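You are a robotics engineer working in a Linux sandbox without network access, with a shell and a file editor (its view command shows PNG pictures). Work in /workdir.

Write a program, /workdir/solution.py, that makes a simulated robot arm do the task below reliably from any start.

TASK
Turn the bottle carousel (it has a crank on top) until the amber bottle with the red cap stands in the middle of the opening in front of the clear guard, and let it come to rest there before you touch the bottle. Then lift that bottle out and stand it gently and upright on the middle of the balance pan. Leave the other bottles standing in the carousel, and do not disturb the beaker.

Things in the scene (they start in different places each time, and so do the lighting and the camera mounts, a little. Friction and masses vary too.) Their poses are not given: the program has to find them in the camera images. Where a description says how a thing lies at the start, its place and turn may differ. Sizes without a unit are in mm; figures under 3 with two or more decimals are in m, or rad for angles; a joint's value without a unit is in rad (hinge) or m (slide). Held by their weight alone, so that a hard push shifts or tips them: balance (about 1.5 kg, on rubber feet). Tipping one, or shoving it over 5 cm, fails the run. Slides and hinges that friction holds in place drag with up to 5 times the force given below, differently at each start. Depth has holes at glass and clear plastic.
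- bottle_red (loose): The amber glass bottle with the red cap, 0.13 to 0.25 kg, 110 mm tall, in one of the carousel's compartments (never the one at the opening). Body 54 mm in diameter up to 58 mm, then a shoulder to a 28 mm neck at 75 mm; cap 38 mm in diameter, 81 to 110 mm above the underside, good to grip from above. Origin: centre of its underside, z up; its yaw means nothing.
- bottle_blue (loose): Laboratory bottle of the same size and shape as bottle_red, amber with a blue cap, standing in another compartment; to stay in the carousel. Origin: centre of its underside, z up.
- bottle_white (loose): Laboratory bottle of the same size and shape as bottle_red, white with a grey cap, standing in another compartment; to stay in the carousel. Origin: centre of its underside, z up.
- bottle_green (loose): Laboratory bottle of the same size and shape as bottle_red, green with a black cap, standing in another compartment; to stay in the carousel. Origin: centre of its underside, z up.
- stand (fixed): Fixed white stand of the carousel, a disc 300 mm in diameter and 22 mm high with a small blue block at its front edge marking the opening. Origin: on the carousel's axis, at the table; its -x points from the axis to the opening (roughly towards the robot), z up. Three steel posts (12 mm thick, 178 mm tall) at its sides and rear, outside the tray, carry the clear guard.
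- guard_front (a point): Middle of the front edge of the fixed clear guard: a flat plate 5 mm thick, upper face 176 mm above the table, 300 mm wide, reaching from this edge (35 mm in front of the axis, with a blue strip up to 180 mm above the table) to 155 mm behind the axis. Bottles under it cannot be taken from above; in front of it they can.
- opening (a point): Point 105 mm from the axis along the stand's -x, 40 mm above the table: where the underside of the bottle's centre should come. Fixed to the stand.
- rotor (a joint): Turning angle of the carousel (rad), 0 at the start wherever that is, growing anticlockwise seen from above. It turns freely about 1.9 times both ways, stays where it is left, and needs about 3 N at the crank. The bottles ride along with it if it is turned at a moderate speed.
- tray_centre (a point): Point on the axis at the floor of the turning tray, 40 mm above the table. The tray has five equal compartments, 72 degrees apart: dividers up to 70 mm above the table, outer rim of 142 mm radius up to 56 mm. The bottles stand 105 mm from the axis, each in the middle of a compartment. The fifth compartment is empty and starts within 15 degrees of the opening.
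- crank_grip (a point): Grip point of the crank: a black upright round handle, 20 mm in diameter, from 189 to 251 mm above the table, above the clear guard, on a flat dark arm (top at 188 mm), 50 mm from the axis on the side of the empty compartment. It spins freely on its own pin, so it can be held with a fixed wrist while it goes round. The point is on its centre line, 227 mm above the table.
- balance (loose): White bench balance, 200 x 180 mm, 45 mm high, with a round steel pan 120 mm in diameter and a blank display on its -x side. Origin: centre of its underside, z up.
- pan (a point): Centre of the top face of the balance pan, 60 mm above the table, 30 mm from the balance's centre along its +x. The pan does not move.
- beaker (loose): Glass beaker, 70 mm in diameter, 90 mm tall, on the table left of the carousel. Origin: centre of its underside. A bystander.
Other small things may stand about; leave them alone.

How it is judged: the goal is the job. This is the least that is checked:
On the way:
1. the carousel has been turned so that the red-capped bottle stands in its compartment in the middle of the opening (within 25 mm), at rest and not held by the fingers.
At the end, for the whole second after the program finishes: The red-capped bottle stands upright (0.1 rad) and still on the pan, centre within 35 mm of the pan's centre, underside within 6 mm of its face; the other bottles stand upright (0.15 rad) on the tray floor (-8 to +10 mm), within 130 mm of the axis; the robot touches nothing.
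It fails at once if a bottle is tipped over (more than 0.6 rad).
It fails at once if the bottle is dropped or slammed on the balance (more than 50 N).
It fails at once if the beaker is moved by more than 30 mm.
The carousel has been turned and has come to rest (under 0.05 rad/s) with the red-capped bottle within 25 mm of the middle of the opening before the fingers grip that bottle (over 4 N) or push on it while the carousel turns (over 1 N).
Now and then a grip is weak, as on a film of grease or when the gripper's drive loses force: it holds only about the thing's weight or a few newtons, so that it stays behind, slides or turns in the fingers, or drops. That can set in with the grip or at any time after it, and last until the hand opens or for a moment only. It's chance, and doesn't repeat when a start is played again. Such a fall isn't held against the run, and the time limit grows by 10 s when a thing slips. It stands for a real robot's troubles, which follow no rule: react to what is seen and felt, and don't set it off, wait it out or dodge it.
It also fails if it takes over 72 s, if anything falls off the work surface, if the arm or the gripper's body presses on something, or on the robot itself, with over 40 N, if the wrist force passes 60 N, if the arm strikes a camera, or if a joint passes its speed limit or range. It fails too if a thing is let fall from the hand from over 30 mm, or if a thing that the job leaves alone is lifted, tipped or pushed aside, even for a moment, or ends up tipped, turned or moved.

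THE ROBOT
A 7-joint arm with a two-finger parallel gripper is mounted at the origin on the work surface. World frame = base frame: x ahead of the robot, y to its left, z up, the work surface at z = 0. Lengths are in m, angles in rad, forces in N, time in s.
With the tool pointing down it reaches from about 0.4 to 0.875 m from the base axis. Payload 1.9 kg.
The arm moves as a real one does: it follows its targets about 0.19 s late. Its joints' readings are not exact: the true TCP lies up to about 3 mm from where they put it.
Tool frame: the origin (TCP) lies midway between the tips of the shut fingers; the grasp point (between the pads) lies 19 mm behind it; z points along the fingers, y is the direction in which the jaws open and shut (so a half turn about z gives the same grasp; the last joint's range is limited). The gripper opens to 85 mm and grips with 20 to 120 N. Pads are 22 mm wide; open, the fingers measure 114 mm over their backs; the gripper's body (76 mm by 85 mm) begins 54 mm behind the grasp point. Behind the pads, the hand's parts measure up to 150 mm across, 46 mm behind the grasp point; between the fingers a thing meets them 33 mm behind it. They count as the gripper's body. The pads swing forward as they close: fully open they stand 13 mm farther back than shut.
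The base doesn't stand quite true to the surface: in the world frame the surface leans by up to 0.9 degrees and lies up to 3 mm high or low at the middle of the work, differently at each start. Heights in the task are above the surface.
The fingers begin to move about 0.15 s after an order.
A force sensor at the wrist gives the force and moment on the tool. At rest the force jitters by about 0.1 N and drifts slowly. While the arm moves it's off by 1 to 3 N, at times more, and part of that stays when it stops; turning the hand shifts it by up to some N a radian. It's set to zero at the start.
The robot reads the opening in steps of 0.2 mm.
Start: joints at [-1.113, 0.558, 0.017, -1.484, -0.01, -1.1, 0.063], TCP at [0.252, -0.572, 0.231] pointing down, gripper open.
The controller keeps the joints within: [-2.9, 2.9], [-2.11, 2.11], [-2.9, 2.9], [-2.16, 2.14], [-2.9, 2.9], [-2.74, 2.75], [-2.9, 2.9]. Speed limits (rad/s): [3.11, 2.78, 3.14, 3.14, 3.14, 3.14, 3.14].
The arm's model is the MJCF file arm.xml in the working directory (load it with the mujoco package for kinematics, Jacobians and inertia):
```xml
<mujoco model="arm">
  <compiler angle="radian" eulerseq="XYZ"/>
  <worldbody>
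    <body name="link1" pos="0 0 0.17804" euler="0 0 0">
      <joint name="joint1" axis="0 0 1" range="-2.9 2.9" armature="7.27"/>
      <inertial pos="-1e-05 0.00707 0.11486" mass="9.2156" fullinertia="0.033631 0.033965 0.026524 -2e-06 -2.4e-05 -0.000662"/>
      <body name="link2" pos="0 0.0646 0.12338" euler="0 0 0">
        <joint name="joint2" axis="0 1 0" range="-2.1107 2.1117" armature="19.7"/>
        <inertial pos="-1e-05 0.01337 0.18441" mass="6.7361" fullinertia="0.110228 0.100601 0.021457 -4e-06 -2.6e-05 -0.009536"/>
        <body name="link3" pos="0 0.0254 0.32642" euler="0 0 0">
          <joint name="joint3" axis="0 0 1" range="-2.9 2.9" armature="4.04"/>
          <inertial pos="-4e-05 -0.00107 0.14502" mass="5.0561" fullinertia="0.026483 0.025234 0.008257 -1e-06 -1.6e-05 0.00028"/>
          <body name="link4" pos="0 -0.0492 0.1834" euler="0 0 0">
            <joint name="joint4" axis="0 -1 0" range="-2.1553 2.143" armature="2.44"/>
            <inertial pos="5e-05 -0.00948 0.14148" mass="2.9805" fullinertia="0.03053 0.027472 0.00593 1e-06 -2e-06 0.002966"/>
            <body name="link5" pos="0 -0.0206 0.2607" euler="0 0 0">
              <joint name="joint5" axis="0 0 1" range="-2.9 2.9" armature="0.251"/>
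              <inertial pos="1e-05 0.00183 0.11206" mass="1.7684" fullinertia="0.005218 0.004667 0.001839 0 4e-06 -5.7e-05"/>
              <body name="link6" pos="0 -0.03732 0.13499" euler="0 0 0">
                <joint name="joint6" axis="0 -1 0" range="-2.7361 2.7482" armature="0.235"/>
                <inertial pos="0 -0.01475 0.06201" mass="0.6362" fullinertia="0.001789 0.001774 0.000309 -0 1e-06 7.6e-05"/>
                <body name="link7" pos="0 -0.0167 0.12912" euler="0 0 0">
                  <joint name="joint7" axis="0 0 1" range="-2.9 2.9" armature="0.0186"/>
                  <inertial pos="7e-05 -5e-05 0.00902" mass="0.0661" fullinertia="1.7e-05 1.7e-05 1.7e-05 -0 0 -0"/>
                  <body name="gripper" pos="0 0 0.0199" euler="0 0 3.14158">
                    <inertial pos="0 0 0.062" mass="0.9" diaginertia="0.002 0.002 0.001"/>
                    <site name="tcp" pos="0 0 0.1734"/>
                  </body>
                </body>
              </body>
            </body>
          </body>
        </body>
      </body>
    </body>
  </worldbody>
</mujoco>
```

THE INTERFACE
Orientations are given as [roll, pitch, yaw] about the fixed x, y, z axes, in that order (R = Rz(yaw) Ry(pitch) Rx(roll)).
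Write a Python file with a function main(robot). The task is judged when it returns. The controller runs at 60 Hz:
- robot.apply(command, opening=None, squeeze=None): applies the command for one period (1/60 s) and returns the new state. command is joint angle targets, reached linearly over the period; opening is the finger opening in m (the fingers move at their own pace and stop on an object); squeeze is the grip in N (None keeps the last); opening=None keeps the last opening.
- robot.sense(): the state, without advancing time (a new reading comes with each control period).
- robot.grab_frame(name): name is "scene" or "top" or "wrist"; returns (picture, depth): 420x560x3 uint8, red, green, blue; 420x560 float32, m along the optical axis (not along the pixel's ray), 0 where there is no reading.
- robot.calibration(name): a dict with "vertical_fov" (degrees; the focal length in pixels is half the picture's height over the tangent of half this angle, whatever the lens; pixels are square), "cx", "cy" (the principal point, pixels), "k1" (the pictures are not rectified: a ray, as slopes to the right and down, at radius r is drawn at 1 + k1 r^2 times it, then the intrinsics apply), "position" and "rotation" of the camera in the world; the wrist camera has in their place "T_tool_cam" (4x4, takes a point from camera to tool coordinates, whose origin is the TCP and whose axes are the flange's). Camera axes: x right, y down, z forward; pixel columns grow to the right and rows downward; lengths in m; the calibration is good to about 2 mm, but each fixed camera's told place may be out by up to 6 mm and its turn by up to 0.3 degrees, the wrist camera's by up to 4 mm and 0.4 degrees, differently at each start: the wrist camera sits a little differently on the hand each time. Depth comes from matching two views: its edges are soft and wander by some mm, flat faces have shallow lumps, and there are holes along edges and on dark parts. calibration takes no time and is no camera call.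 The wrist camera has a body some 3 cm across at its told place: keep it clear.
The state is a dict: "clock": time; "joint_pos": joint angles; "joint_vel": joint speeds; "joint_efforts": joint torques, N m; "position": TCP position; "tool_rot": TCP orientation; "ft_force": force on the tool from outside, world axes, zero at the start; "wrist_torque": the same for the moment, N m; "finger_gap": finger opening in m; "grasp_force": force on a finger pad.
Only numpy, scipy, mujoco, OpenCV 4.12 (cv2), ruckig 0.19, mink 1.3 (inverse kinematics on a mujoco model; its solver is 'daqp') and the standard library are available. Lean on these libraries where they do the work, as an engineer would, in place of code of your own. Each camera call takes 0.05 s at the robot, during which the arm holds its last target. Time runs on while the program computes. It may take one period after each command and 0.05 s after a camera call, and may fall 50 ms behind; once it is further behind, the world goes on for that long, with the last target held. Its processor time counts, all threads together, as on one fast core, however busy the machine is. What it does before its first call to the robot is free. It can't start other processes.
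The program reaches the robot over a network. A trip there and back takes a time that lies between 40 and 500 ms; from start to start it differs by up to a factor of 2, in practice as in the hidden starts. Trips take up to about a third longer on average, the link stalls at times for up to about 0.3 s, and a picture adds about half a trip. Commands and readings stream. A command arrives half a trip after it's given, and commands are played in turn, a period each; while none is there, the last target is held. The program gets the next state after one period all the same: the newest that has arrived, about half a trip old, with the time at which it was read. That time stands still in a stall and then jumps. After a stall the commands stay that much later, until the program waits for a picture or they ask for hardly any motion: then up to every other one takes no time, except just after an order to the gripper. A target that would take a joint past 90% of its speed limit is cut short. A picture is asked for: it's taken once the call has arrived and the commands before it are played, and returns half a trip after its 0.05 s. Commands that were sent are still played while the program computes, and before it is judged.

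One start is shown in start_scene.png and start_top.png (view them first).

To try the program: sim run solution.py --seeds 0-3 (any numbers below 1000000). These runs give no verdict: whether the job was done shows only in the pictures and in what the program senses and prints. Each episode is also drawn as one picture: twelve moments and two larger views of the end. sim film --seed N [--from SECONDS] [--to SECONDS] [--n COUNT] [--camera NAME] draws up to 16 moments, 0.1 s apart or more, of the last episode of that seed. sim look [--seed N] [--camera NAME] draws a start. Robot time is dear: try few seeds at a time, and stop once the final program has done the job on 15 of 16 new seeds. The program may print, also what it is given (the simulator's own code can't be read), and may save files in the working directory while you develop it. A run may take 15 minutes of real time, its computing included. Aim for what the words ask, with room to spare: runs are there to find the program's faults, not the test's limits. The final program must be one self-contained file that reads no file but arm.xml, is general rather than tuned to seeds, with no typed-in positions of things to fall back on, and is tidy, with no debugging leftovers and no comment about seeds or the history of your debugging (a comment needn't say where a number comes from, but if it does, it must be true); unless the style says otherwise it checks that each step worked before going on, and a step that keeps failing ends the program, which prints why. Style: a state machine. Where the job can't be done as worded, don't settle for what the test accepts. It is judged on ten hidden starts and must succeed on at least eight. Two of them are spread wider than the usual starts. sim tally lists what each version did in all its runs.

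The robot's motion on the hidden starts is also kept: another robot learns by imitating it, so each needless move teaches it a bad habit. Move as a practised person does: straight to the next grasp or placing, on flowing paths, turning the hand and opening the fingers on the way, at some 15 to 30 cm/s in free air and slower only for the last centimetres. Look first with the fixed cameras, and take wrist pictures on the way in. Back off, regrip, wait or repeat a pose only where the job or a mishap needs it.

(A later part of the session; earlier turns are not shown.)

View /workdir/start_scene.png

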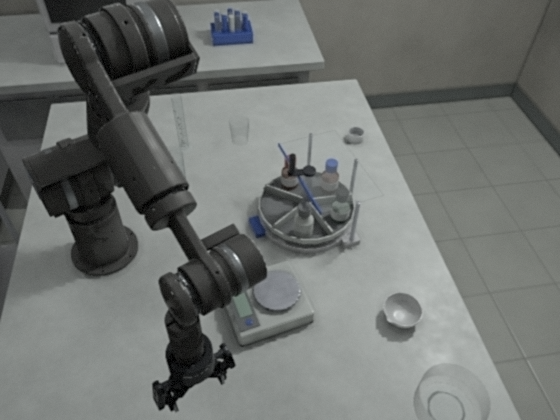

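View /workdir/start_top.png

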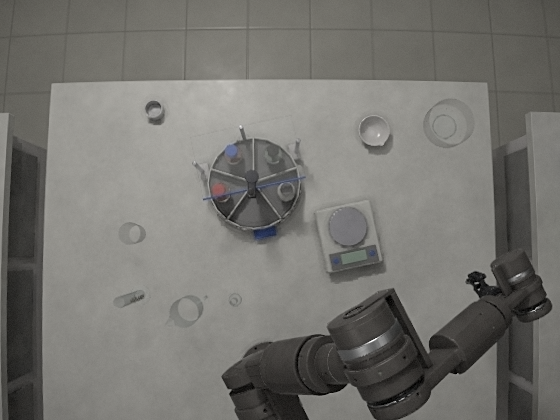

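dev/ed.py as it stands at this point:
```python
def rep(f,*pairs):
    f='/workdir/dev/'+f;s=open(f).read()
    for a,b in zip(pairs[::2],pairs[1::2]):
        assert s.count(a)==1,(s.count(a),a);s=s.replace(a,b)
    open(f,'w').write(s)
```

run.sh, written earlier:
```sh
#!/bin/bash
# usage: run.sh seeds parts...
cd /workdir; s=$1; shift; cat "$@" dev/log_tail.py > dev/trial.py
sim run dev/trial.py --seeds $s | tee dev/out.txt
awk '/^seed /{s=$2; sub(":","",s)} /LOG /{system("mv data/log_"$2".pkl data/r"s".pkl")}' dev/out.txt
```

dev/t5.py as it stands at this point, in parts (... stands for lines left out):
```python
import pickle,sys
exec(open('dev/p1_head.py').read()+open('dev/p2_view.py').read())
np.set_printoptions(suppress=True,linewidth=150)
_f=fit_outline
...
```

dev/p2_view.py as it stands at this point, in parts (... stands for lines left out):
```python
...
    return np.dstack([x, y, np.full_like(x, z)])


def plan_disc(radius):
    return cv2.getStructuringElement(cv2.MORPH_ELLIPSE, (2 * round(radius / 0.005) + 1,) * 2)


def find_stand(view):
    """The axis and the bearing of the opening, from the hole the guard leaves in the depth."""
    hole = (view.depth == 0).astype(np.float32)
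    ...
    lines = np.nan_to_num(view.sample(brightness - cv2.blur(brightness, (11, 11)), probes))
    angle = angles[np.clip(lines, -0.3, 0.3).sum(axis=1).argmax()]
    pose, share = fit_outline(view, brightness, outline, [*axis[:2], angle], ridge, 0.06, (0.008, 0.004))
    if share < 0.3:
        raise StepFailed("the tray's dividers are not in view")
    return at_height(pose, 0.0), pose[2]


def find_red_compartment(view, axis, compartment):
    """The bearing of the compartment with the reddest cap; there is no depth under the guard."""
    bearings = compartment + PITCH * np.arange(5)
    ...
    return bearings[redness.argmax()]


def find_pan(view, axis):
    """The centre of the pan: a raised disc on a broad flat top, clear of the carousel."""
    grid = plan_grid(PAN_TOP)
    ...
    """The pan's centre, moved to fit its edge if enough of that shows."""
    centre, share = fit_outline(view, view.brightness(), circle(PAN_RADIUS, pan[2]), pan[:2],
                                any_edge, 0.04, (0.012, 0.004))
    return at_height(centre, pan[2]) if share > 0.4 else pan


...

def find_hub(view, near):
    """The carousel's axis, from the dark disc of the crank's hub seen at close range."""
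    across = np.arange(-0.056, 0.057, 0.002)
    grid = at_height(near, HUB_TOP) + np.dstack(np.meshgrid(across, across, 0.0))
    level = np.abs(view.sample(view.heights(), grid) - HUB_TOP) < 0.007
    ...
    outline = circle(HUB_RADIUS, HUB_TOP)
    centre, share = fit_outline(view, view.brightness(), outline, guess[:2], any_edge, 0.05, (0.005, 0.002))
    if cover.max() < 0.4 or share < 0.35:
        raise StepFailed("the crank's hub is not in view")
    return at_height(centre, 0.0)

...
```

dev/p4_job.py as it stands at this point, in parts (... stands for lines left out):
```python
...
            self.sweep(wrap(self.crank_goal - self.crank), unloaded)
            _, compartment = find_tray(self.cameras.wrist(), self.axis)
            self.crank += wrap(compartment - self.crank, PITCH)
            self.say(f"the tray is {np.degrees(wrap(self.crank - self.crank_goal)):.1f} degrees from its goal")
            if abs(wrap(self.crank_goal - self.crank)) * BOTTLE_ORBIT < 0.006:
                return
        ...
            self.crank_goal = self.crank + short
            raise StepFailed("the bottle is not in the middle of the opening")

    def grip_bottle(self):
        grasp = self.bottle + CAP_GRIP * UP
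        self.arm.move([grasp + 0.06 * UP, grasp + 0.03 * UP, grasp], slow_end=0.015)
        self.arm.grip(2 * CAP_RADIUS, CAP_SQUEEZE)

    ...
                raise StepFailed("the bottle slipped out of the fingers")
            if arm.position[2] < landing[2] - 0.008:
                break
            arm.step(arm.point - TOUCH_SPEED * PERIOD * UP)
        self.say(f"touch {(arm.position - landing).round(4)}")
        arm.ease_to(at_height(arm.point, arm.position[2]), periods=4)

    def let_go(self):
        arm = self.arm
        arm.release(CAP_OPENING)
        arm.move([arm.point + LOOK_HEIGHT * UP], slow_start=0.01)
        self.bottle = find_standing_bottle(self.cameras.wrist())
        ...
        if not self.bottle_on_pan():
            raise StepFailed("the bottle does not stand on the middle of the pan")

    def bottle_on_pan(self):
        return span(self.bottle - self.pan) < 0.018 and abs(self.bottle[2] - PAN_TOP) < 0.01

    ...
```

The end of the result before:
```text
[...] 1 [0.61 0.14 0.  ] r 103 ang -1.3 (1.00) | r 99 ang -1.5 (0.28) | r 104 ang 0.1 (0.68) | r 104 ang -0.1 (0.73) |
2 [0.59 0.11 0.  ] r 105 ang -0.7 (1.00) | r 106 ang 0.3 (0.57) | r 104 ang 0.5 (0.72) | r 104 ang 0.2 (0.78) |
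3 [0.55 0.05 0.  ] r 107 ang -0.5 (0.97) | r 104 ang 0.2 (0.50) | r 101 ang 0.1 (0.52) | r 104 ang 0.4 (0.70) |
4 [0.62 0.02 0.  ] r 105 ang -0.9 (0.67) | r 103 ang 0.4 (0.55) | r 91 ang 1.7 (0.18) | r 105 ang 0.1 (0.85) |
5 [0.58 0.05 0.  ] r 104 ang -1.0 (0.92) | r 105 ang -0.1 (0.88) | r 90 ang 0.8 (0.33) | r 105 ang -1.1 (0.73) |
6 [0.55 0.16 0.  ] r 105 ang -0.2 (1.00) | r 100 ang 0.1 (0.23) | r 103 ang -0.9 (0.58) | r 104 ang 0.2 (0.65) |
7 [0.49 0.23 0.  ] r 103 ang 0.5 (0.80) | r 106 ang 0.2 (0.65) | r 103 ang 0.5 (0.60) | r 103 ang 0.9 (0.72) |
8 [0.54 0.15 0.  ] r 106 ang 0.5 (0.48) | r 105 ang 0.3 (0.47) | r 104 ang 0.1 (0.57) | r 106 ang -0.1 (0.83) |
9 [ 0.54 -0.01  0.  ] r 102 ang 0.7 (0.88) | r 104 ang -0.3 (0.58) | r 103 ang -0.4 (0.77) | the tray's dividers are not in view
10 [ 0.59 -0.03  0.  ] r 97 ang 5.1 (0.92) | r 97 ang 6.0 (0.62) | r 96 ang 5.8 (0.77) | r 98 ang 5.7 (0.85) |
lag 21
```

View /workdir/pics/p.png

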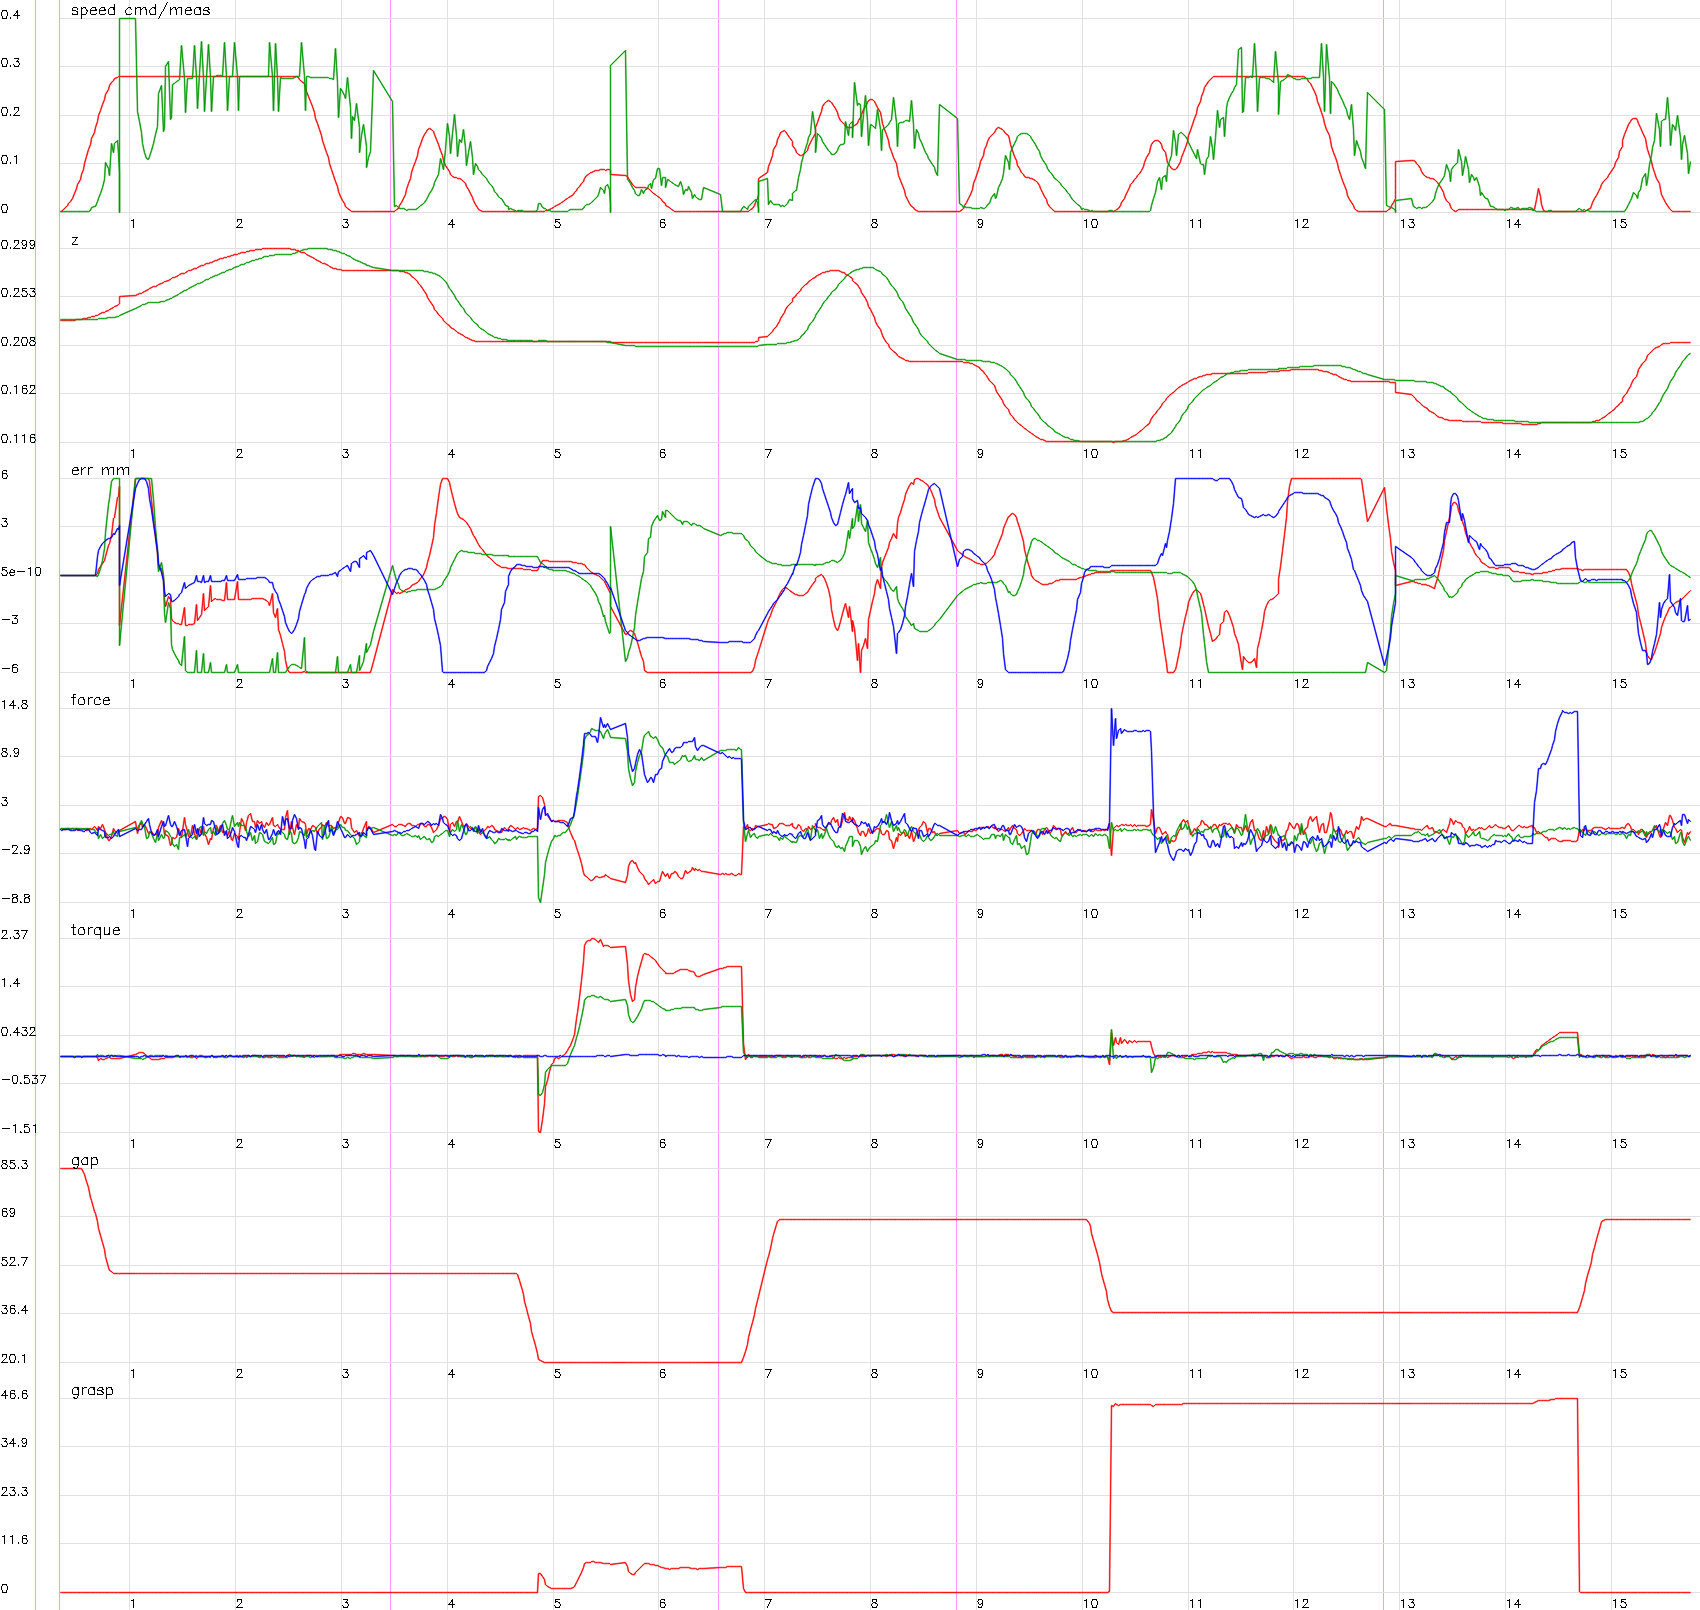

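```bash
cd /workdir/dev; python3 - <<'E'
from ed import rep
s=open('p2_view.py').read();a=s.index('def find_red_compartment');b=s.index('def find_pan(')
s=s[:a]+'''def find_cap_bearing(view, axis):
    """The bearing of the reddest cap on the tray, by colour alone: there is no depth under the guard."""
    redness = view.redness()
    grid, score = disc_scores(view, redness, at_height(axis, TRAY_FLOOR + CAP_TOP), RIM_RADIUS, CAP_RADIUS)
    guess = grid[score.argmax()]
    if score.max() - score[span(grid - guess) > 3 * CAP_RADIUS].max() < 0.04:
        raise StepFailed("the red cap is not in view")
    centre, share = fit_outline(view, redness, circle(CAP_RADIUS, guess[2]), guess[:2],
                                falling_edge, 0.04, (0.010, 0.004))
    return bearing((centre if share > 0.4 else guess[:2]) - axis[:2])


'''+s[b:]
a=s.index('    across = np.arange(-0.056');b=s.index('        raise StepFailed("the crank\'s hub')
s=s[:a]+'''    level = (np.abs(view.heights() - HUB_TOP) < 0.007).astype(np.float32)
    grid, cover = disc_scores(view, level, at_height(near, HUB_TOP), 0.056, HUB_RADIUS)
    centre, share = fit_outline(view, view.brightness(), circle(HUB_RADIUS, HUB_TOP), grid[cover.argmax(), :2],
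                                any_edge, 0.05, (0.005, 0.002))
    if cover.max() < 0.4 or share < 0.3:
'''+s[b:]
s=s.replace('def find_stand','''def disc_scores(view, channel, middle, reach, radius):
    """Level points within reach of the middle, and the channel's mean over a disc about each."""
    across = np.arange(-reach, reach, 0.002)
    grid = middle + np.dstack(np.meshgrid(across, across, 0.0))
    disc = disc_mask(radius, 0.002)
    scores = cv2.filter2D(np.nan_to_num(view.sample(channel, grid)), -1, disc / disc.sum(),
                          borderType=cv2.BORDER_CONSTANT)
    inside = span(grid - middle) < reach
    return grid[inside], scores[inside]


def find_stand''').replace('def plan_disc(radius)','def plan_disc(radius, cell=0.005)').replace('round(radius / 0.005)','round(radius / cell)').replace('plan_disc','disc_mask')
open('p2_view.py','w').write(s)
rep('p2_view.py','if share > 0.4 else pan','if share > 0.3 else pan','''    if share < 0.3:
        raise StepFailed("the tray''','''    if share < 0.25:
        raise StepFailed("the tray''')
s=open('p4_job.py').read()
s=''.join(l for l in s.splitlines(True) if not any(k in l for k in ('f"hang','f"touch','f"end ','old = self.pan','f"the tray is')))
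open('p4_job.py','w').write(s)
rep('p4_job.py','find_red_compartment(view, self.axis, compartment)','find_cap_bearing(view, self.axis)',
'''            view = self.cameras.wrist(within=0.025)
            expected = self.crank
            self.crank += wrap(find_tray(view, self.axis)[1] - expected, PITCH)
            if abs(self.crank - expected) * CRANK_RADIUS''','''            view = self.cameras.wrist(within=0.025)
            try:
                slack = wrap(find_tray(view, self.axis)[1] - self.crank, PITCH)
            except StepFailed:
                return  # the hand hides the dividers; the next state checks the bottle itself
            self.crank += slack
            if abs(slack) * CRANK_RADIUS''','BOTTLE_ORBIT < 0.008','BOTTLE_ORBIT < 0.009',
'''        level = PAN_TOP + CAP_GRIP + LOOK_HEIGHT
''','''        if self.bottle_held():
            return State.CARRY
        level = PAN_TOP + CAP_GRIP + LOOK_HEIGHT
''','lambda: arm.holds(2 * CAP_RADIUS) and arm.state["grasp_force"] > FIRM_GRIP','self.bottle_held',
'''    def bottle_on_pan''','''    def bottle_held(self):
        return self.arm.holds(2 * CAP_RADIUS) and self.arm.state["grasp_force"] > FIRM_GRIP

    def bottle_on_pan''',
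'''    def let_go(self):
''','''    def let_go(self):
        """Open the hand, rise clear, and see where the bottle stands."""
''','''    def grip_bottle(self):
''','''    def grip_bottle(self):
        """Come down over the cap and close on it."""
''','''                break
            arm.step(arm.point''','''                break  # a weak grip lets the cap slide, so that no touch is felt
            arm.step(arm.point''')
E
cd ..; python3 dev/t7.py | head -24
cat > dev/fault.py <<'E'

_s=Job.survey
def survey(self):
    _s(self);self.crank_goal-=0.2*np.sign(self.crank_goal-self.crank)
Job.survey=survey
_st=Arm.step;N=[0]
def step(self,point=None,rotation=None,opening=None,squeeze=None):
    if self.state['grasp_force']>35 or N[0]: N[0]+=1
    if N[0]==WHEN: opening=.043
    if N[0]==WHEN+12: opening=0.
    _st(self,point,rotation,opening,squeeze)
Arm.step=step
E
echo "WHEN=22" > dev/w.py; dev/run.sh 6 dev/p[1234]_*.py dev/fault.py dev/w.py; echo "WHEN=85" > dev/w.py; dev/run.sh 4 dev/p[1234]_*.py dev/fault.py dev/w.py
```

```text
0 top [0.572 0.034] [163.6 169.7 307.8] [ 0.518 -0.263  0.06 ]
0 scene [0.566 0.033] [163.4 169.8 309.2] [ 0.512 -0.268  0.06 ]
0 dim [0.572 0.034] [163.6 169.7 309.4] [ 0.518 -0.263  0.06 ]
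0 bright [0.572 0.034] [163.6 169.7 307.9] [ 0.518 -0.263  0.06 ]
1 top [0.6   0.154] [195.3 192.7  52.6] [ 0.578 -0.196  0.06 ]
1 scene [0.607 0.145] [195.9 192.9  53.4] [ 0.589 -0.209  0.06 ]
1 dim [0.6   0.154] [195.3 192.7  51.3] [ 0.578 -0.196  0.06 ]
1 bright [0.6   0.154] [195.3 192.7  52.7] [ 0.578 -0.196  0.06 ]
2 top [0.593 0.109] [166.3 153.3  23.1] [ 0.559 -0.352  0.06 ]
2 scene [0.583 0.11 ] [166.  153.1  28.5] [ 0.549 -0.35   0.06 ]
2 dim [0.593 0.109] [166.3 153.2  23.7] [ 0.559 -0.353  0.06 ]
2 bright [0.593 0.109] [166.3 153.3  23.2] [ 0.559 -0.352  0.06 ]
3 top [0.552 0.044] [183.2 173.  111.7] [ 0.496 -0.259  0.06 ]
3 scene [0.55  0.056] [183.4 173.2 108.3] [ 0.495 -0.25   0.06 ]
3 dim [0.552 0.044] [183.2 173.  113. ] [ 0.497 -0.26   0.06 ]
3 bright [0.552 0.044] [183.2 173.  111.9] [ 0.496 -0.259  0.06 ]
4 top [0.616 0.023] [165.2 156.1 238.1] [ 0.605 -0.343  0.06 ]
4 scene [0.613 0.026] [165.8 156.5 237. ] [ 0.608 -0.338  0.06 ]
4 dim [0.616 0.023] [165.2 156.1 240.5] [ 0.605 -0.342  0.06 ]
4 bright [0.616 0.023] [165.2 156.1 238.2] [ 0.605 -0.343  0.06 ]
5 top [0.573 0.05 ] [172.8 159.3 245.9] [ 0.476 -0.2    0.06 ]
5 scene [0.57  0.046] [172.9 159.5 244.8] [ 0.476 -0.204  0.06 ]
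5 dim [0.573 0.05 ] [172.8 159.3 246.8] [ 0.476 -0.2    0.06 ]
5 bright [0.573 0.05 ] [172.8 159.3 245.6] [ 0.476 -0.2    0.06 ]
seed 6: ran (29.67 s, 0.13 s of it while the program computed)
  peaks (forces smoothed over 0.04 s; joint_speed as a share of its limit): {'wrist_N': 20.15, 'joint_speed': 0.6}
  printed:
      0.3 s  the carousel has to turn 149 degrees
     10.3 s  the bottle stands 24 mm from the middle of the opening
     10.3 s  REACH_BOTTLE failed: the bottle is not in the middle of the opening
     17.1 s  the bottle stands 2 mm from the middle of the opening
     19.6 s  CARRY failed: the load slipped out of the fingers
     28.3 s  done: the bottle stands 3 mm from the middle of the pan
    LOG 1799216049081078276
seed 6 drawn, picture: /workdir/pics/film_27_6.png
1 run
seed 4: ran (24.61 s, 0.12 s of it while the program computed)
  peaks (forces smoothed over 0.04 s; joint_speed as a share of its limit): {'wrist_N': 19.66, 'joint_speed': 0.23}
  printed:
      0.3 s  the carousel has to turn 82 degrees
      9.2 s  the bottle stands 21 mm from the middle of the opening
      9.2 s  REACH_BOTTLE failed: the bottle is not in the middle of the opening
     15.4 s  the bottle stands 1 mm from the middle of the opening
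     19.0 s  CARRY failed: the load slipped out of the fingers
     20.4 s  SEEK_BOTTLE failed: the bottle is not standing
     22.0 s  SEEK_BOTTLE failed: the bottle is not standing
     22.7 s  SEEK_BOTTLE failed: the bottle is not standing
     23.2 s  SEEK_BOTTLE failed: the bottle is not standing
     23.2 s  giving up: SEEK_BOTTLE failed 4 times
    LOG 1799216073648314828
seed 4 drawn, picture: /workdir/pics/film_28_4.png
1 run
```

View /workdir/pics/film_28_4.png

```bash
cd /workdir; cat dev/p[1234]_*.py > solution.py; cat dev/p1_head.py dev/p3_arm.py dev/p4_job.py
```

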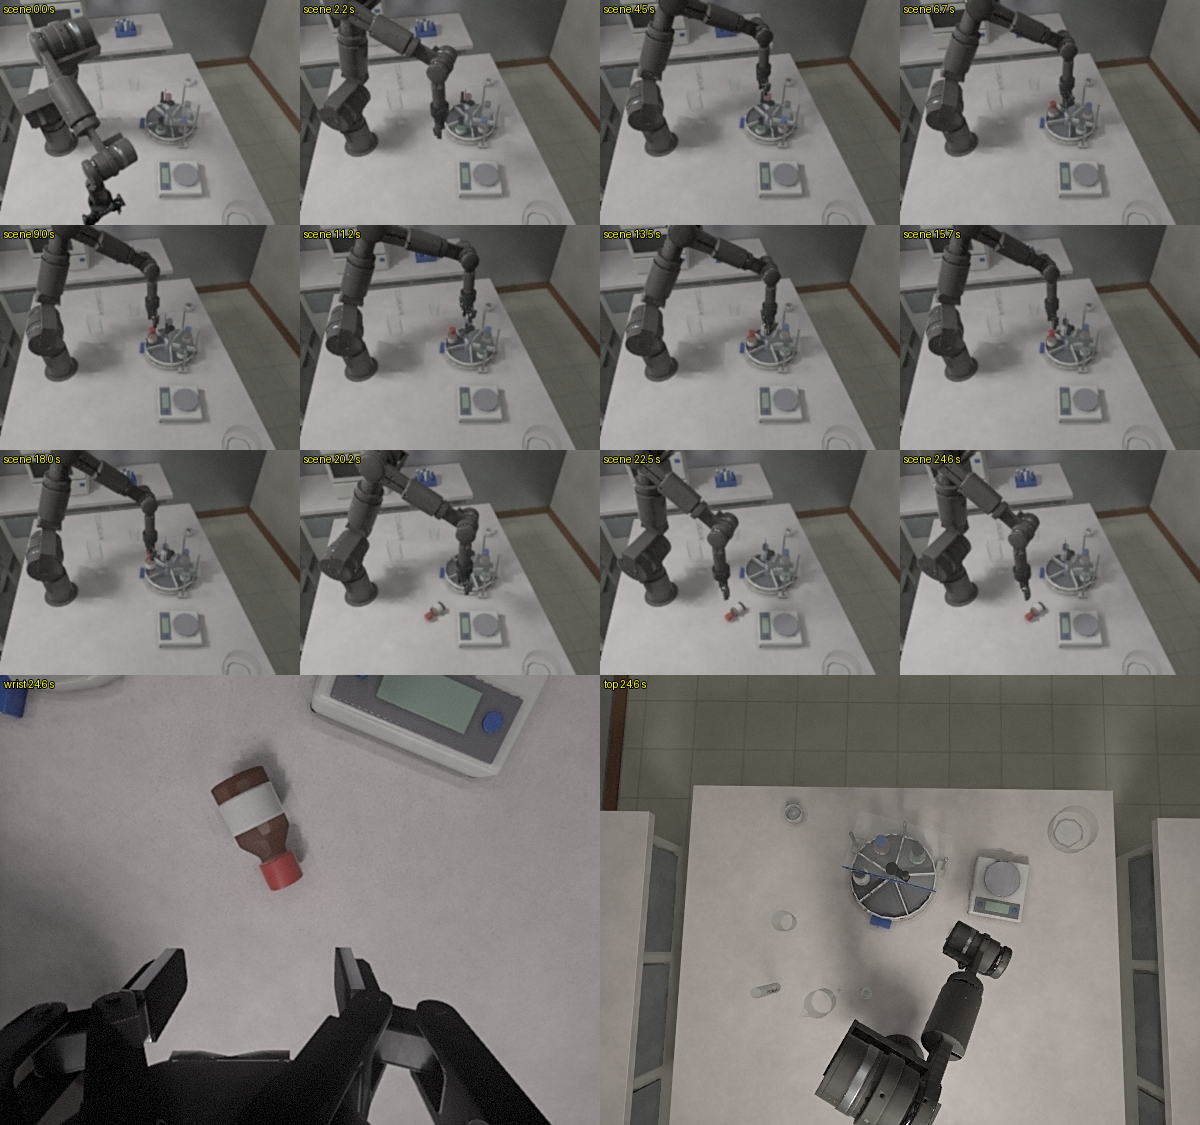

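```text
"""Crank the red-capped bottle to the carousel's opening and stand it on the balance.

Places are given in the table frame: the robot's base frame, leaned so that the work
surface is z = 0.  Lengths are in m, angles in rad, forces in N, times in s.
"""
from collections import Counter, deque
from enum import Enum, auto
from itertools import cycle

import cv2
import mink
import mujoco
import numpy as np
import ruckig
from scipy import ndimage
from scipy.interpolate import BSpline
from scipy.spatial.transform import Rotation

cv2.setNumThreads(1)

# The carousel.
TRAY_FLOOR = 0.040
RIM_RADIUS, RIM_TOP = 0.142, 0.056
DIVIDER_TOP = 0.070
PITCH = 2 * np.pi / 5
BOTTLE_ORBIT = 0.105
GUARD_FRONT, GUARD_BACK, GUARD_HALF_WIDTH, GUARD_TOP = 0.035, 0.155, 0.150, 0.176
HUB_RADIUS, HUB_TOP = 0.020, 0.190
CRANK_RADIUS = 0.050
HANDLE_RADIUS, HANDLE_TOP = 0.010, 0.251

# The bottle (heights above its underside) and the balance.
CAP_RADIUS, CAP_TOP = 0.019, 0.110
BALANCE_TOP = 0.045
PAN_RADIUS, PAN_TOP = 0.060, 0.060

# The robot.
PERIOD = 1 / 60
ARM_GIVE = 0.0006  # m per N, sideways at the hand
GRASP_SETBACK, OPEN_SETBACK, PAD_HALF_WIDTH = 0.019, 0.013, 0.011
UP = np.array([0.0, 0.0, 1.0])

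# How the job is done.
FREE_SPEED, SLOW_SPEED = 0.28, 0.07
ACCELERATION, TURN_RATE = 0.7, 1.2
TOUCH_SPEED = 0.005
CRANK_RATE = 1.8
JAW_SKEW = 0.65  # how far the jaws may face from the handle's way
LOOK_HEIGHT = 0.075  # above the grasp on the cap
CRANK_GRIP, CRANK_CLEAR = 0.231, 0.298  # heights of the grasp point
CAP_GRIP = 0.096  # the grasp point above the bottle's underside
CARRY_HEIGHT = 0.105  # of the bottle's underside
CRANK_OPENING, CAP_OPENING = 0.050, 0.068
SQUEEZE = 45.0
FIRM_GRIP = 10.0
KNOCK_FORCE, BIND_FORCE, TOUCH_FORCE = 14.0, 38.0, 2.5
ATTEMPTS = 4


class StepFailed(Exception):
    """A step did not work; the message says why."""


def wrap(angle, period=2 * np.pi):
    return (angle + period / 2) % period - period / 2


def heading(angle):
    """Horizontal unit vector(s) at the given angle(s)."""
    return np.stack([np.cos(angle), np.sin(angle), np.zeros_like(angle)], axis=-1)


def bearing(vector):
    return np.arctan2(vector[..., 1], vector[..., 0])


def span(vector):
    """Horizontal length."""
    return np.hypot(vector[..., 0], vector[..., 1])


def at_height(point, z):
    return np.array([point[0], point[1], z])


# ------------------------------------------------------------------------------ motion

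def hand_down(yaw):
    """The hand pointing down, its camera side towards the given bearing."""
    return Rotation.from_euler("xyz", [np.pi, 0.0, yaw])


def timed_path(corners, turn, speed, slow_start, slow_end):
    """Points a period apart on a curve that rounds the corners, and the progress (0..1) at each.

    The pace drops in tight bends, over the first and last stretch, and to allow for the
    hand's turn.
    """
    degree = min(2, len(corners) - 1)
    knots = np.r_[[0] * degree, np.linspace(0, 1, len(corners) - degree + 1), [1] * degree]
    curve = BSpline(knots, np.array(corners), degree)(np.linspace(0, 1, 300))
    chords = np.diff(curve, axis=0)
    steps = np.maximum(np.linalg.norm(chords, axis=1), 1e-7)
    along = np.r_[0, np.cumsum(steps)]
    bend = np.linalg.norm(np.diff(chords / steps[:, None], axis=0), axis=1) / steps[1:]
    limit = np.r_[0, np.sqrt(ACCELERATION / (bend + 1e-6)), 0]
    limit = np.minimum(limit, min(speed, TURN_RATE * along[-1] / (turn + 1e-6)))
    slow = (along < slow_start) | (along > along[-1] - slow_end)
    limit[slow] = np.minimum(limit[slow], SLOW_SPEED)
    pace = np.sqrt((limit ** 2 + 2 * ACCELERATION * np.abs(along[:, None] - along)).min(axis=1))
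    times = np.r_[0, np.cumsum(2 * steps / (pace[1:] + pace[:-1]))]
    window = 9
    ticks = np.arange(-(window // 2), times[-1] / PERIOD + window // 2 + 1) * PERIOD
    covered = ndimage.uniform_filter1d(np.interp(ticks, times, along), window, mode="nearest")
    return np.stack([np.interp(covered, along, c) for c in curve.T], axis=1), covered / along[-1]


class Arm:
    """The robot, driven by the pose of its grasp point in the table frame."""

    def __init__(self, robot):
        model = mujoco.MjModel.from_xml_path("arm.xml")
        self.configuration = mink.Configuration(model)
        self.reach = mink.FrameTask("tcp", "site", position_cost=1.0, orientation_cost=0.05)
        self.posture = mink.PostureTask(model, cost=[0, 0, 2e-2, 0, 1e-3, 0, 0], gain=0.02)
        self.limits = [mink.ConfigurationLimit(model, min_distance_from_limits=0.035),
                       mink.VelocityLimit(model, {model.joint(j).name: 2.0 for j in range(model.njnt)})]
        self.robot = robot
        self.state = robot.sense()
        self.configuration.update(self.state["joint_pos"])
        self.posture.set_target_from_configuration(self.configuration)
        self.forces = deque([np.zeros(3)], maxlen=60)
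        self.set_table(np.zeros(3), UP)

    def set_table(self, pivot, normal):
        """Lean the table frame about the pivot; the arm must be at rest."""
        self.lean = Rotation.align_vectors([normal], [UP])[0]
        self.origin = pivot - self.lean.apply(pivot)
        self.point, self.rotation = self.measured_pose()

    def raise_table(self, rise):
        """Correct the table frame's height, leaving the hand where it is."""
        self.origin = self.origin + self.lean.apply(rise * UP)
        self.point = self.point - rise * UP

    def from_world(self, point):
        return self.lean.apply(point - self.origin, inverse=True)

    def measured_pose(self):
        rotation = self.lean.inv() * Rotation.from_euler("xyz", self.state["tool_rot"])
        return self.from_world(self.state["position"]) - rotation.apply(GRASP_SETBACK * UP), rotation

    @property
    def position(self):
        return self.measured_pose()[0]

    @property
    def gap(self):
        return self.state["finger_gap"]

    def force(self, periods=3):
        """The wrist force, averaged over the last periods."""
        return np.mean(list(self.forces)[-periods:], axis=0)

    def step(self, point=None, rotation=None, opening=None, squeeze=None):
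        """Command one period; what is not given stays as it was."""
        self.point = self.point if point is None else point
        self.rotation = self.rotation if rotation is None else rotation
        tcp = self.origin + self.lean.apply(self.point + self.rotation.apply(GRASP_SETBACK * UP))
        turned = mink.SO3.from_matrix((self.lean * self.rotation).as_matrix())
        self.reach.set_target(mink.SE3.from_rotation_and_translation(turned, tcp))
        velocity = mink.solve_ik(self.configuration, [self.reach, self.posture], PERIOD, "daqp",
                                 damping=1e-6, limits=self.limits)
        self.configuration.integrate_inplace(velocity, PERIOD)
        self.state = self.robot.apply(self.configuration.q, opening, squeeze)
        self.forces.append(self.state["ft_force"])

    def move(self, corners, rotation=None, speed=FREE_SPEED, slow_start=0.0, slow_end=0.0, holding=None):
        """Move on a rounded path to the last corner, turning the hand on the way.

        Stops and fails at a knock, or if the thing of width `holding` leaves the fingers.
        """
        start, origin = self.rotation, self.position
        turn = np.zeros(3) if rotation is None else (rotation * start.inv()).as_rotvec()
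        for point, share in zip(*timed_path([self.point, *corners], np.linalg.norm(turn), speed, slow_start, slow_end)):
            stride = point - self.point
            self.step(point, Rotation.from_rotvec(turn * share ** 2 * (3 - 2 * share)) * start)
            under_way = np.linalg.norm(self.position - origin) > 0.004
            if np.linalg.norm(self.force()) > (KNOCK_FORCE if under_way else BIND_FORCE):
                self.ease_to(self.position)
                raise StepFailed("the hand met something on its way")
            if holding and not self.holds(holding):
                self.ease_to(self.point + 5 * stride)
                raise StepFailed("the load slipped out of the fingers")

    def ease_to(self, point, periods=10):
        """Come to a quick, smooth stop at a point close by."""
        start = self.point
        for left in np.linspace(1, 0, periods + 1)[1:]:
            self.step(point + (start - point) * left ** 2)

    def wait(self, seconds, until=lambda: False):
        """Hold the pose until the condition is met, at most for the given time; says whether it was."""
        for _ in range(round(seconds / PERIOD)):
            if until():
                return True
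            self.step()
        return until()

    def arrive(self, within):
        """Let the arm catch up with its target."""
        if not self.wait(2.0, lambda: np.linalg.norm(self.position - self.point) < within):
            raise StepFailed("the arm did not reach its target")

    def holds(self, width):
        return abs(self.gap - width) < 0.006

    def close(self, opening, width):
        """Close the fingers as the hand arrives, and wait until they are down to the width."""
        self.arrive(0.006)
        self.step(opening=opening, squeeze=SQUEEZE)
        if not self.wait(1.5, lambda: self.gap < width + 0.003):
            raise StepFailed(f"the fingers stopped at {self.gap * 1000:.0f} mm")

    def release(self, opening):
        """Open the fingers, and wait until they are off what they held."""
        free = min(self.gap + 0.003, opening - 0.003)
        self.step(opening=opening)
        if not self.wait(2.0, lambda: self.gap > free):
            raise StepFailed("the fingers did not open")


class Cameras:
    """Takes pictures and places them in the table frame."""

    def __init__(self, robot, arm):
        self.robot, self.arm = robot, arm
        self.lenses = {}
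        self.wrist_mount = np.array(robot.calibration("wrist")["T_tool_cam"])

    def grab(self, name, rotation, position):
        picture, depth = self.robot.grab_frame(name)
        self.arm.state = self.robot.sense()
        if name not in self.lenses:
            self.lenses[name] = Lens(self.robot.calibration(name), depth.shape)
        return View(picture, depth, self.lenses[name], rotation, position)

    def fixed(self, name):
        """A fixed camera's view, in the world frame."""
        told = self.robot.calibration(name)
        return self.grab(name, Rotation.from_euler("xyz", told["rotation"]).as_matrix(), np.array(told["position"]))

    def to_table(self, view):
        view.rotation = self.arm.lean.inv().as_matrix() @ view.rotation
        view.position = self.arm.from_world(view.position)
        return view

    def in_hand(self):
        """The wrist camera's view, in the tool frame."""
        return self.grab("wrist", self.wrist_mount[:3, :3], self.wrist_mount[:3, 3])

    def wrist(self, within=0.010):
        """The wrist camera's view, in the table frame, taken as the hand arrives."""
        self.arm.arrive(within)
        before = self.arm.position
        view = self.in_hand()
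        after, rotation = self.arm.measured_pose()
        point = (before + 2 * after) / 3  # the picture is taken between the two readings
        view.rotation = rotation.as_matrix() @ view.rotation
        view.position = point + rotation.apply(view.position + GRASP_SETBACK * UP)
        return view


# ----------------------------------------------------------------------------- the job

class State(Enum):
    SURVEY = auto()
    REACH_CRANK = auto()
    GRIP_CRANK = auto()
    TURN_CRANK = auto()
    REACH_BOTTLE = auto()
    GRIP_BOTTLE = auto()
    CARRY = auto()
    SET_DOWN = auto()
    LET_GO = auto()
    SEEK_BOTTLE = auto()
    DONE = auto()


class Job:
    """The state machine.  Each state checks its own outcome and raises StepFailed if it is bad."""

    def __init__(self, robot):
        self.arm = Arm(robot)
        self.cameras = Cameras(robot, self.arm)
        self.lookouts = cycle(["top", "scene"])
        self.axis = None  # of the carousel, at the table
        self.front = None  # bearing of the opening from the axis
        self.crank = None  # bearing of the crank's handle from the axis
        self.crank_goal = None  # the same, with the red-capped bottle in the opening
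        self.midway = None  # the same, half way through the turn
        self.bottle_hand = None  # orientation of the hand on the bottle
        self.bottle = None  # centre of its underside, where last known
        self.pan = None
        self.hang = None  # the held bottle's underside, from the grasp point

    def run(self):
        # state: (action, next state, state after a failure)
        table = {
            State.SURVEY: (self.survey, State.REACH_CRANK, State.SURVEY),
            State.REACH_CRANK: (self.reach_crank, State.GRIP_CRANK, State.REACH_CRANK),
            State.GRIP_CRANK: (self.grip_crank, State.TURN_CRANK, State.REACH_CRANK),
            State.TURN_CRANK: (self.turn_crank, State.REACH_BOTTLE, State.REACH_CRANK),
            State.REACH_BOTTLE: (self.reach_bottle, State.GRIP_BOTTLE, State.REACH_CRANK),
            State.GRIP_BOTTLE: (self.grip_bottle, State.CARRY, State.SEEK_BOTTLE),
            State.CARRY: (self.carry, State.SET_DOWN, State.SEEK_BOTTLE),
            State.SET_DOWN: (self.set_down, State.LET_GO, State.SEEK_BOTTLE),
            State.LET_GO: (self.let_go, State.DONE, State.SEEK_BOTTLE),
            State.SEEK_BOTTLE: (self.seek_bottle, State.GRIP_BOTTLE, State.SEEK_BOTTLE),
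        }
        state, failures = State.SURVEY, Counter()
        while state is not State.DONE:
            action, following, fallback = table[state]
            try:
                state = action() or following
            except StepFailed as failure:
                failures[state] += 1
                self.say(f"{state.name} failed: {failure}")
                if failures[state] == ATTEMPTS:
                    self.say(f"giving up: {state.name} failed {ATTEMPTS} times")
                    return
                state = fallback
        self.say(f"done: the bottle stands {span(self.bottle - self.pan) * 1000:.0f} mm from the middle of the pan")

    def say(self, text):
        print(f"{self.arm.state['clock']:5.1f} s  {text}")

    def handle(self, z):
        return at_height(self.axis, z) + CRANK_RADIUS * heading(self.crank)

    def crank_yaw(self, crank):
        """The hand's yaw at a bearing of the crank: it turns only as far as the jaws need to push the handle."""
        return crank + np.pi + np.clip(wrap(self.midway - crank), -JAW_SKEW, JAW_SKEW)

    def survey(self):
        """Find everything with a fixed camera, and check the wrist camera's seat against the fingers."""
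        view = self.cameras.fixed(next(self.lookouts))
        middle, normal = fit_table(view)
        self.arm.set_table(at_height(middle, 0.0), normal)
        view.position -= middle[2] * UP
        self.cameras.to_table(view)
        axis, self.front = find_stand(view)
        self.axis, compartment = find_tray(view, axis)
        self.crank = find_crank(view, self.axis, compartment)
        self.pan = find_pan(view, self.axis)
        turn = wrap(self.front - find_cap_bearing(view, self.axis))
        self.midway, self.crank_goal = self.crank + turn / 2, self.crank + turn
        # Jaws roughly along the guard's edge, with the camera swung away from where the handle will end.
        self.bottle_hand = hand_down(self.front + np.pi + np.copysign(0.45, turn))
        self.cameras.wrist_mount[:3, 3] -= find_pads(self.cameras.in_hand(), self.arm.gap)
        self.say(f"the carousel has to turn {np.degrees(turn):.0f} degrees")

    def reach_crank(self):
        """Go over the handle and measure the crank from close by."""
        arm = self.arm
        arm.release(CRANK_OPENING)
        over, hand = self.handle(CRANK_CLEAR), hand_down(self.crank_yaw(self.crank))
        if span(arm.point - self.axis) < 2 * RIM_RADIUS:
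            arm.move([at_height(arm.point, max(arm.point[2], CRANK_CLEAR - 0.03) + 0.001),
                      at_height(arm.point, CRANK_CLEAR + 0.002), over], hand)
        else:
            arm.move([at_height(0.15 * arm.point + 0.85 * over, CRANK_CLEAR + 0.06), over], hand)
        view = self.cameras.wrist()
        middle, normal = fit_table(view)
        rise = (middle - self.axis) @ normal
        arm.raise_table(rise)
        view.position -= rise * UP
        axis = find_hub(view, self.axis)
        self.pan = self.pan + axis - self.axis  # the fixed camera's error is the same for both
        self.axis = axis
        self.crank = find_crank(view, axis, find_tray(view, axis)[1])

    def grip_crank(self):
        """Close to a sliding fit: clamped to the rigid crank, the stiff arm would overload its wrist."""
        corners = [self.handle(CRANK_CLEAR - 0.01), self.handle(CRANK_CLEAR - 0.03), self.handle(CRANK_GRIP)]
        self.arm.move(corners, hand_down(self.crank_yaw(self.crank)), slow_end=0.015)
        self.arm.close(2 * HANDLE_RADIUS, 2 * HANDLE_RADIUS)

    def turn_crank(self):
        """Turn until the dividers show that the tray has arrived."""
        for _ in range(3):
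            self.sweep(wrap(self.crank_goal - self.crank))
            view = self.cameras.wrist(within=0.025)
            try:
                slack = wrap(find_tray(view, self.axis)[1] - self.crank, PITCH)
            except StepFailed:
                return  # the hand hides the dividers; the next state checks the bottle itself
            self.crank += slack
            if abs(slack) * CRANK_RADIUS > HANDLE_RADIUS:
                break
            if abs(wrap(self.crank_goal - self.crank)) * BOTTLE_ORBIT < 0.009:
                return
        raise StepFailed("the tray does not follow the hand")

    def sweep(self, turn):
        """Take the handle round the axis, aiming ahead by as much as its drag holds the arm back."""
        arm, start, sense = self.arm, self.crank, np.sign(turn)
        centre = at_height(self.axis, CRANK_GRIP)
        lead = sense * wrap(bearing(arm.point - centre) - start)
        yaw = arm.rotation.as_euler("xyz")[2]
        swing = wrap(self.crank_yaw(start + turn) - yaw)
        request, profile = ruckig.InputParameter(1), ruckig.Trajectory(1)
        request.target_position = [turn]
        request.max_velocity, request.max_acceleration, request.max_jerk = [CRANK_RATE], [3.0], [15.0]
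        ruckig.Ruckig(1).calculate(request, profile)
        for time in np.arange(PERIOD, profile.duration + 1.0, PERIOD):
            angle = profile.at_time(time)[0][0]
            if time < profile.duration:
                drag = -sense * arm.force() @ heading(self.crank + np.pi / 2)
                lead += (np.clip(drag, 0, 16) * ARM_GIVE / CRANK_RADIUS - lead) * PERIOD / 0.25
            elif time > profile.duration + 0.3:
                lead += 0.15 * PERIOD  # still short: ease on
            arm.step(centre + CRANK_RADIUS * heading(start + angle + sense * lead),
                     hand_down(yaw + swing * angle / turn))
            self.crank = bearing(arm.position - centre)
            if np.linalg.norm(arm.force()) > BIND_FORCE:
                raise StepFailed("the crank binds")
            if not arm.holds(2 * HANDLE_RADIUS):
                raise StepFailed("the fingers gave way")
            if time > profile.duration and sense * wrap(start + turn - self.crank) < 0.035:
                return

    def reach_bottle(self):
        """Leave the crank for the opening, and see that the bottle has stayed in its middle."""
        arm = self.arm
        opening = at_height(self.axis, TRAY_FLOOR) + BOTTLE_ORBIT * heading(self.front)
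        arm.release(CAP_OPENING)
        arm.move([at_height(arm.point, CRANK_CLEAR - 0.05), at_height(arm.point, CRANK_CLEAR),
                  at_height(opening, CRANK_CLEAR), opening + (CAP_GRIP + LOOK_HEIGHT) * UP], self.bottle_hand)
        self.bottle = find_bottle(self.cameras.wrist())
        self.say(f"the bottle stands {span(self.bottle - opening) * 1000:.0f} mm from the middle of the opening")
        short = wrap(self.front - bearing(self.bottle - self.axis))
        if abs(short) * BOTTLE_ORBIT > 0.013:
            self.crank_goal = self.crank + short
            raise StepFailed("the bottle is not in the middle of the opening")

    def grip_bottle(self):
        """Come down over the cap and close on it."""
        arm, grasp = self.arm, self.bottle + CAP_GRIP * UP
        arm.move([grasp + 0.06 * UP, grasp + 0.03 * UP, grasp], slow_end=0.015)
        arm.close(0.0, 2 * CAP_RADIUS)
        if not arm.wait(0.6, self.bottle_held):
            raise StepFailed(f"no firm grip ({arm.gap * 1000:.0f} mm, {arm.state['grasp_force']:.0f} N)")

    def carry(self):
        """Lift the bottle, take it round the guard's corner to the pan, and see how it hangs."""
        arm = self.arm
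        level = CARRY_HEIGHT + CAP_GRIP
        front, side = heading(self.front), heading(self.front + np.pi / 2)
        side = side * np.sign((self.pan - self.axis) @ side)
        corners = [at_height(arm.point, level - 0.04), at_height(arm.point, level)]
        if (arm.point - self.axis) @ side < GUARD_HALF_WIDTH and (self.pan - self.axis) @ front < 0.15:
            corners.append(at_height(self.axis, level) + 0.14 * front + (GUARD_HALF_WIDTH + 0.05) * side)
        corners += [at_height(self.pan, level + 0.01), self.pan + (CAP_GRIP + 0.04) * UP]
        try:
            arm.move(corners, slow_start=0.01, holding=2 * CAP_RADIUS)
        finally:
            self.bottle = arm.position - CAP_GRIP * UP
        view = self.cameras.wrist()
        self.hang = find_bottle(view) - arm.position
        self.pan = find_pan_close(view, self.pan)
        if span(self.hang) > CAP_RADIUS or not arm.holds(2 * CAP_RADIUS):
            raise StepFailed("the bottle is not between the fingers")

    def set_down(self):
        """Lower the bottle to just above the pan, then creep down until the pan bears it."""
        arm = self.arm
        landing = self.pan - self.hang
        arm.move([landing + 0.003 * UP], slow_end=0.015, holding=2 * CAP_RADIUS)
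        unloaded = arm.force(30)[2]
        while arm.force()[2] - unloaded < TOUCH_FORCE:
            if not arm.holds(2 * CAP_RADIUS):
                raise StepFailed("the bottle slipped out of the fingers")
            if arm.position[2] < landing[2] - 0.008:
                break  # a weak grip lets the cap slide, so that no touch is felt
            arm.step(arm.point - TOUCH_SPEED * PERIOD * UP)
        arm.ease_to(at_height(arm.point, arm.position[2]), periods=4)

    def let_go(self):
        """Open the hand, rise clear, and see where the bottle stands."""
        arm = self.arm
        arm.release(CAP_OPENING)
        arm.move([arm.point + LOOK_HEIGHT * UP], slow_start=0.01)
        self.bottle = find_bottle(self.cameras.wrist())
        if not self.bottle_on_pan():
            raise StepFailed("the bottle does not stand on the middle of the pan")

    def bottle_held(self):
        return self.arm.holds(2 * CAP_RADIUS) and self.arm.state["grasp_force"] > FIRM_GRIP

    def bottle_on_pan(self):
        return span(self.bottle - self.pan) < 0.018 and abs(self.bottle[2] - PAN_TOP) < 0.01

    def seek_bottle(self):
        """After a mishap, look where the bottle is now: below the hand, or else with the fixed cameras."""
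        arm = self.arm
        if self.bottle_held():
            return State.CARRY
        level = PAN_TOP + CAP_GRIP + LOOK_HEIGHT
        arm.release(CAP_OPENING)
        arm.move([at_height(arm.point, level), at_height(self.bottle, level)])
        try:
            self.bottle = find_bottle(self.cameras.wrist())
        except StepFailed:
            for name in ("scene", "top"):
                patches = red_patches(self.cameras.to_table(self.cameras.fixed(name)))
                if patches and self.within_reach(np.median(patches[0], axis=0)):
                    self.bottle = np.median(patches[0], axis=0)
                    break
            raise
        if not self.within_reach(self.bottle):
            raise StepFailed("the bottle stands where the hand cannot get at it")
        return State.DONE if self.bottle_on_pan() else None

    def within_reach(self, place):
        """Whether the hand can come down on a place, clear of the guard and the crank."""
        spoke = place - self.axis
        clear = (spoke @ heading(self.front) > GUARD_FRONT + 0.04
                 or abs(spoke @ heading(self.front + np.pi / 2)) > GUARD_HALF_WIDTH + 0.07)
        return clear and 0.35 < span(place) < 0.85


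def main(robot):
    Job(robot).run()
```

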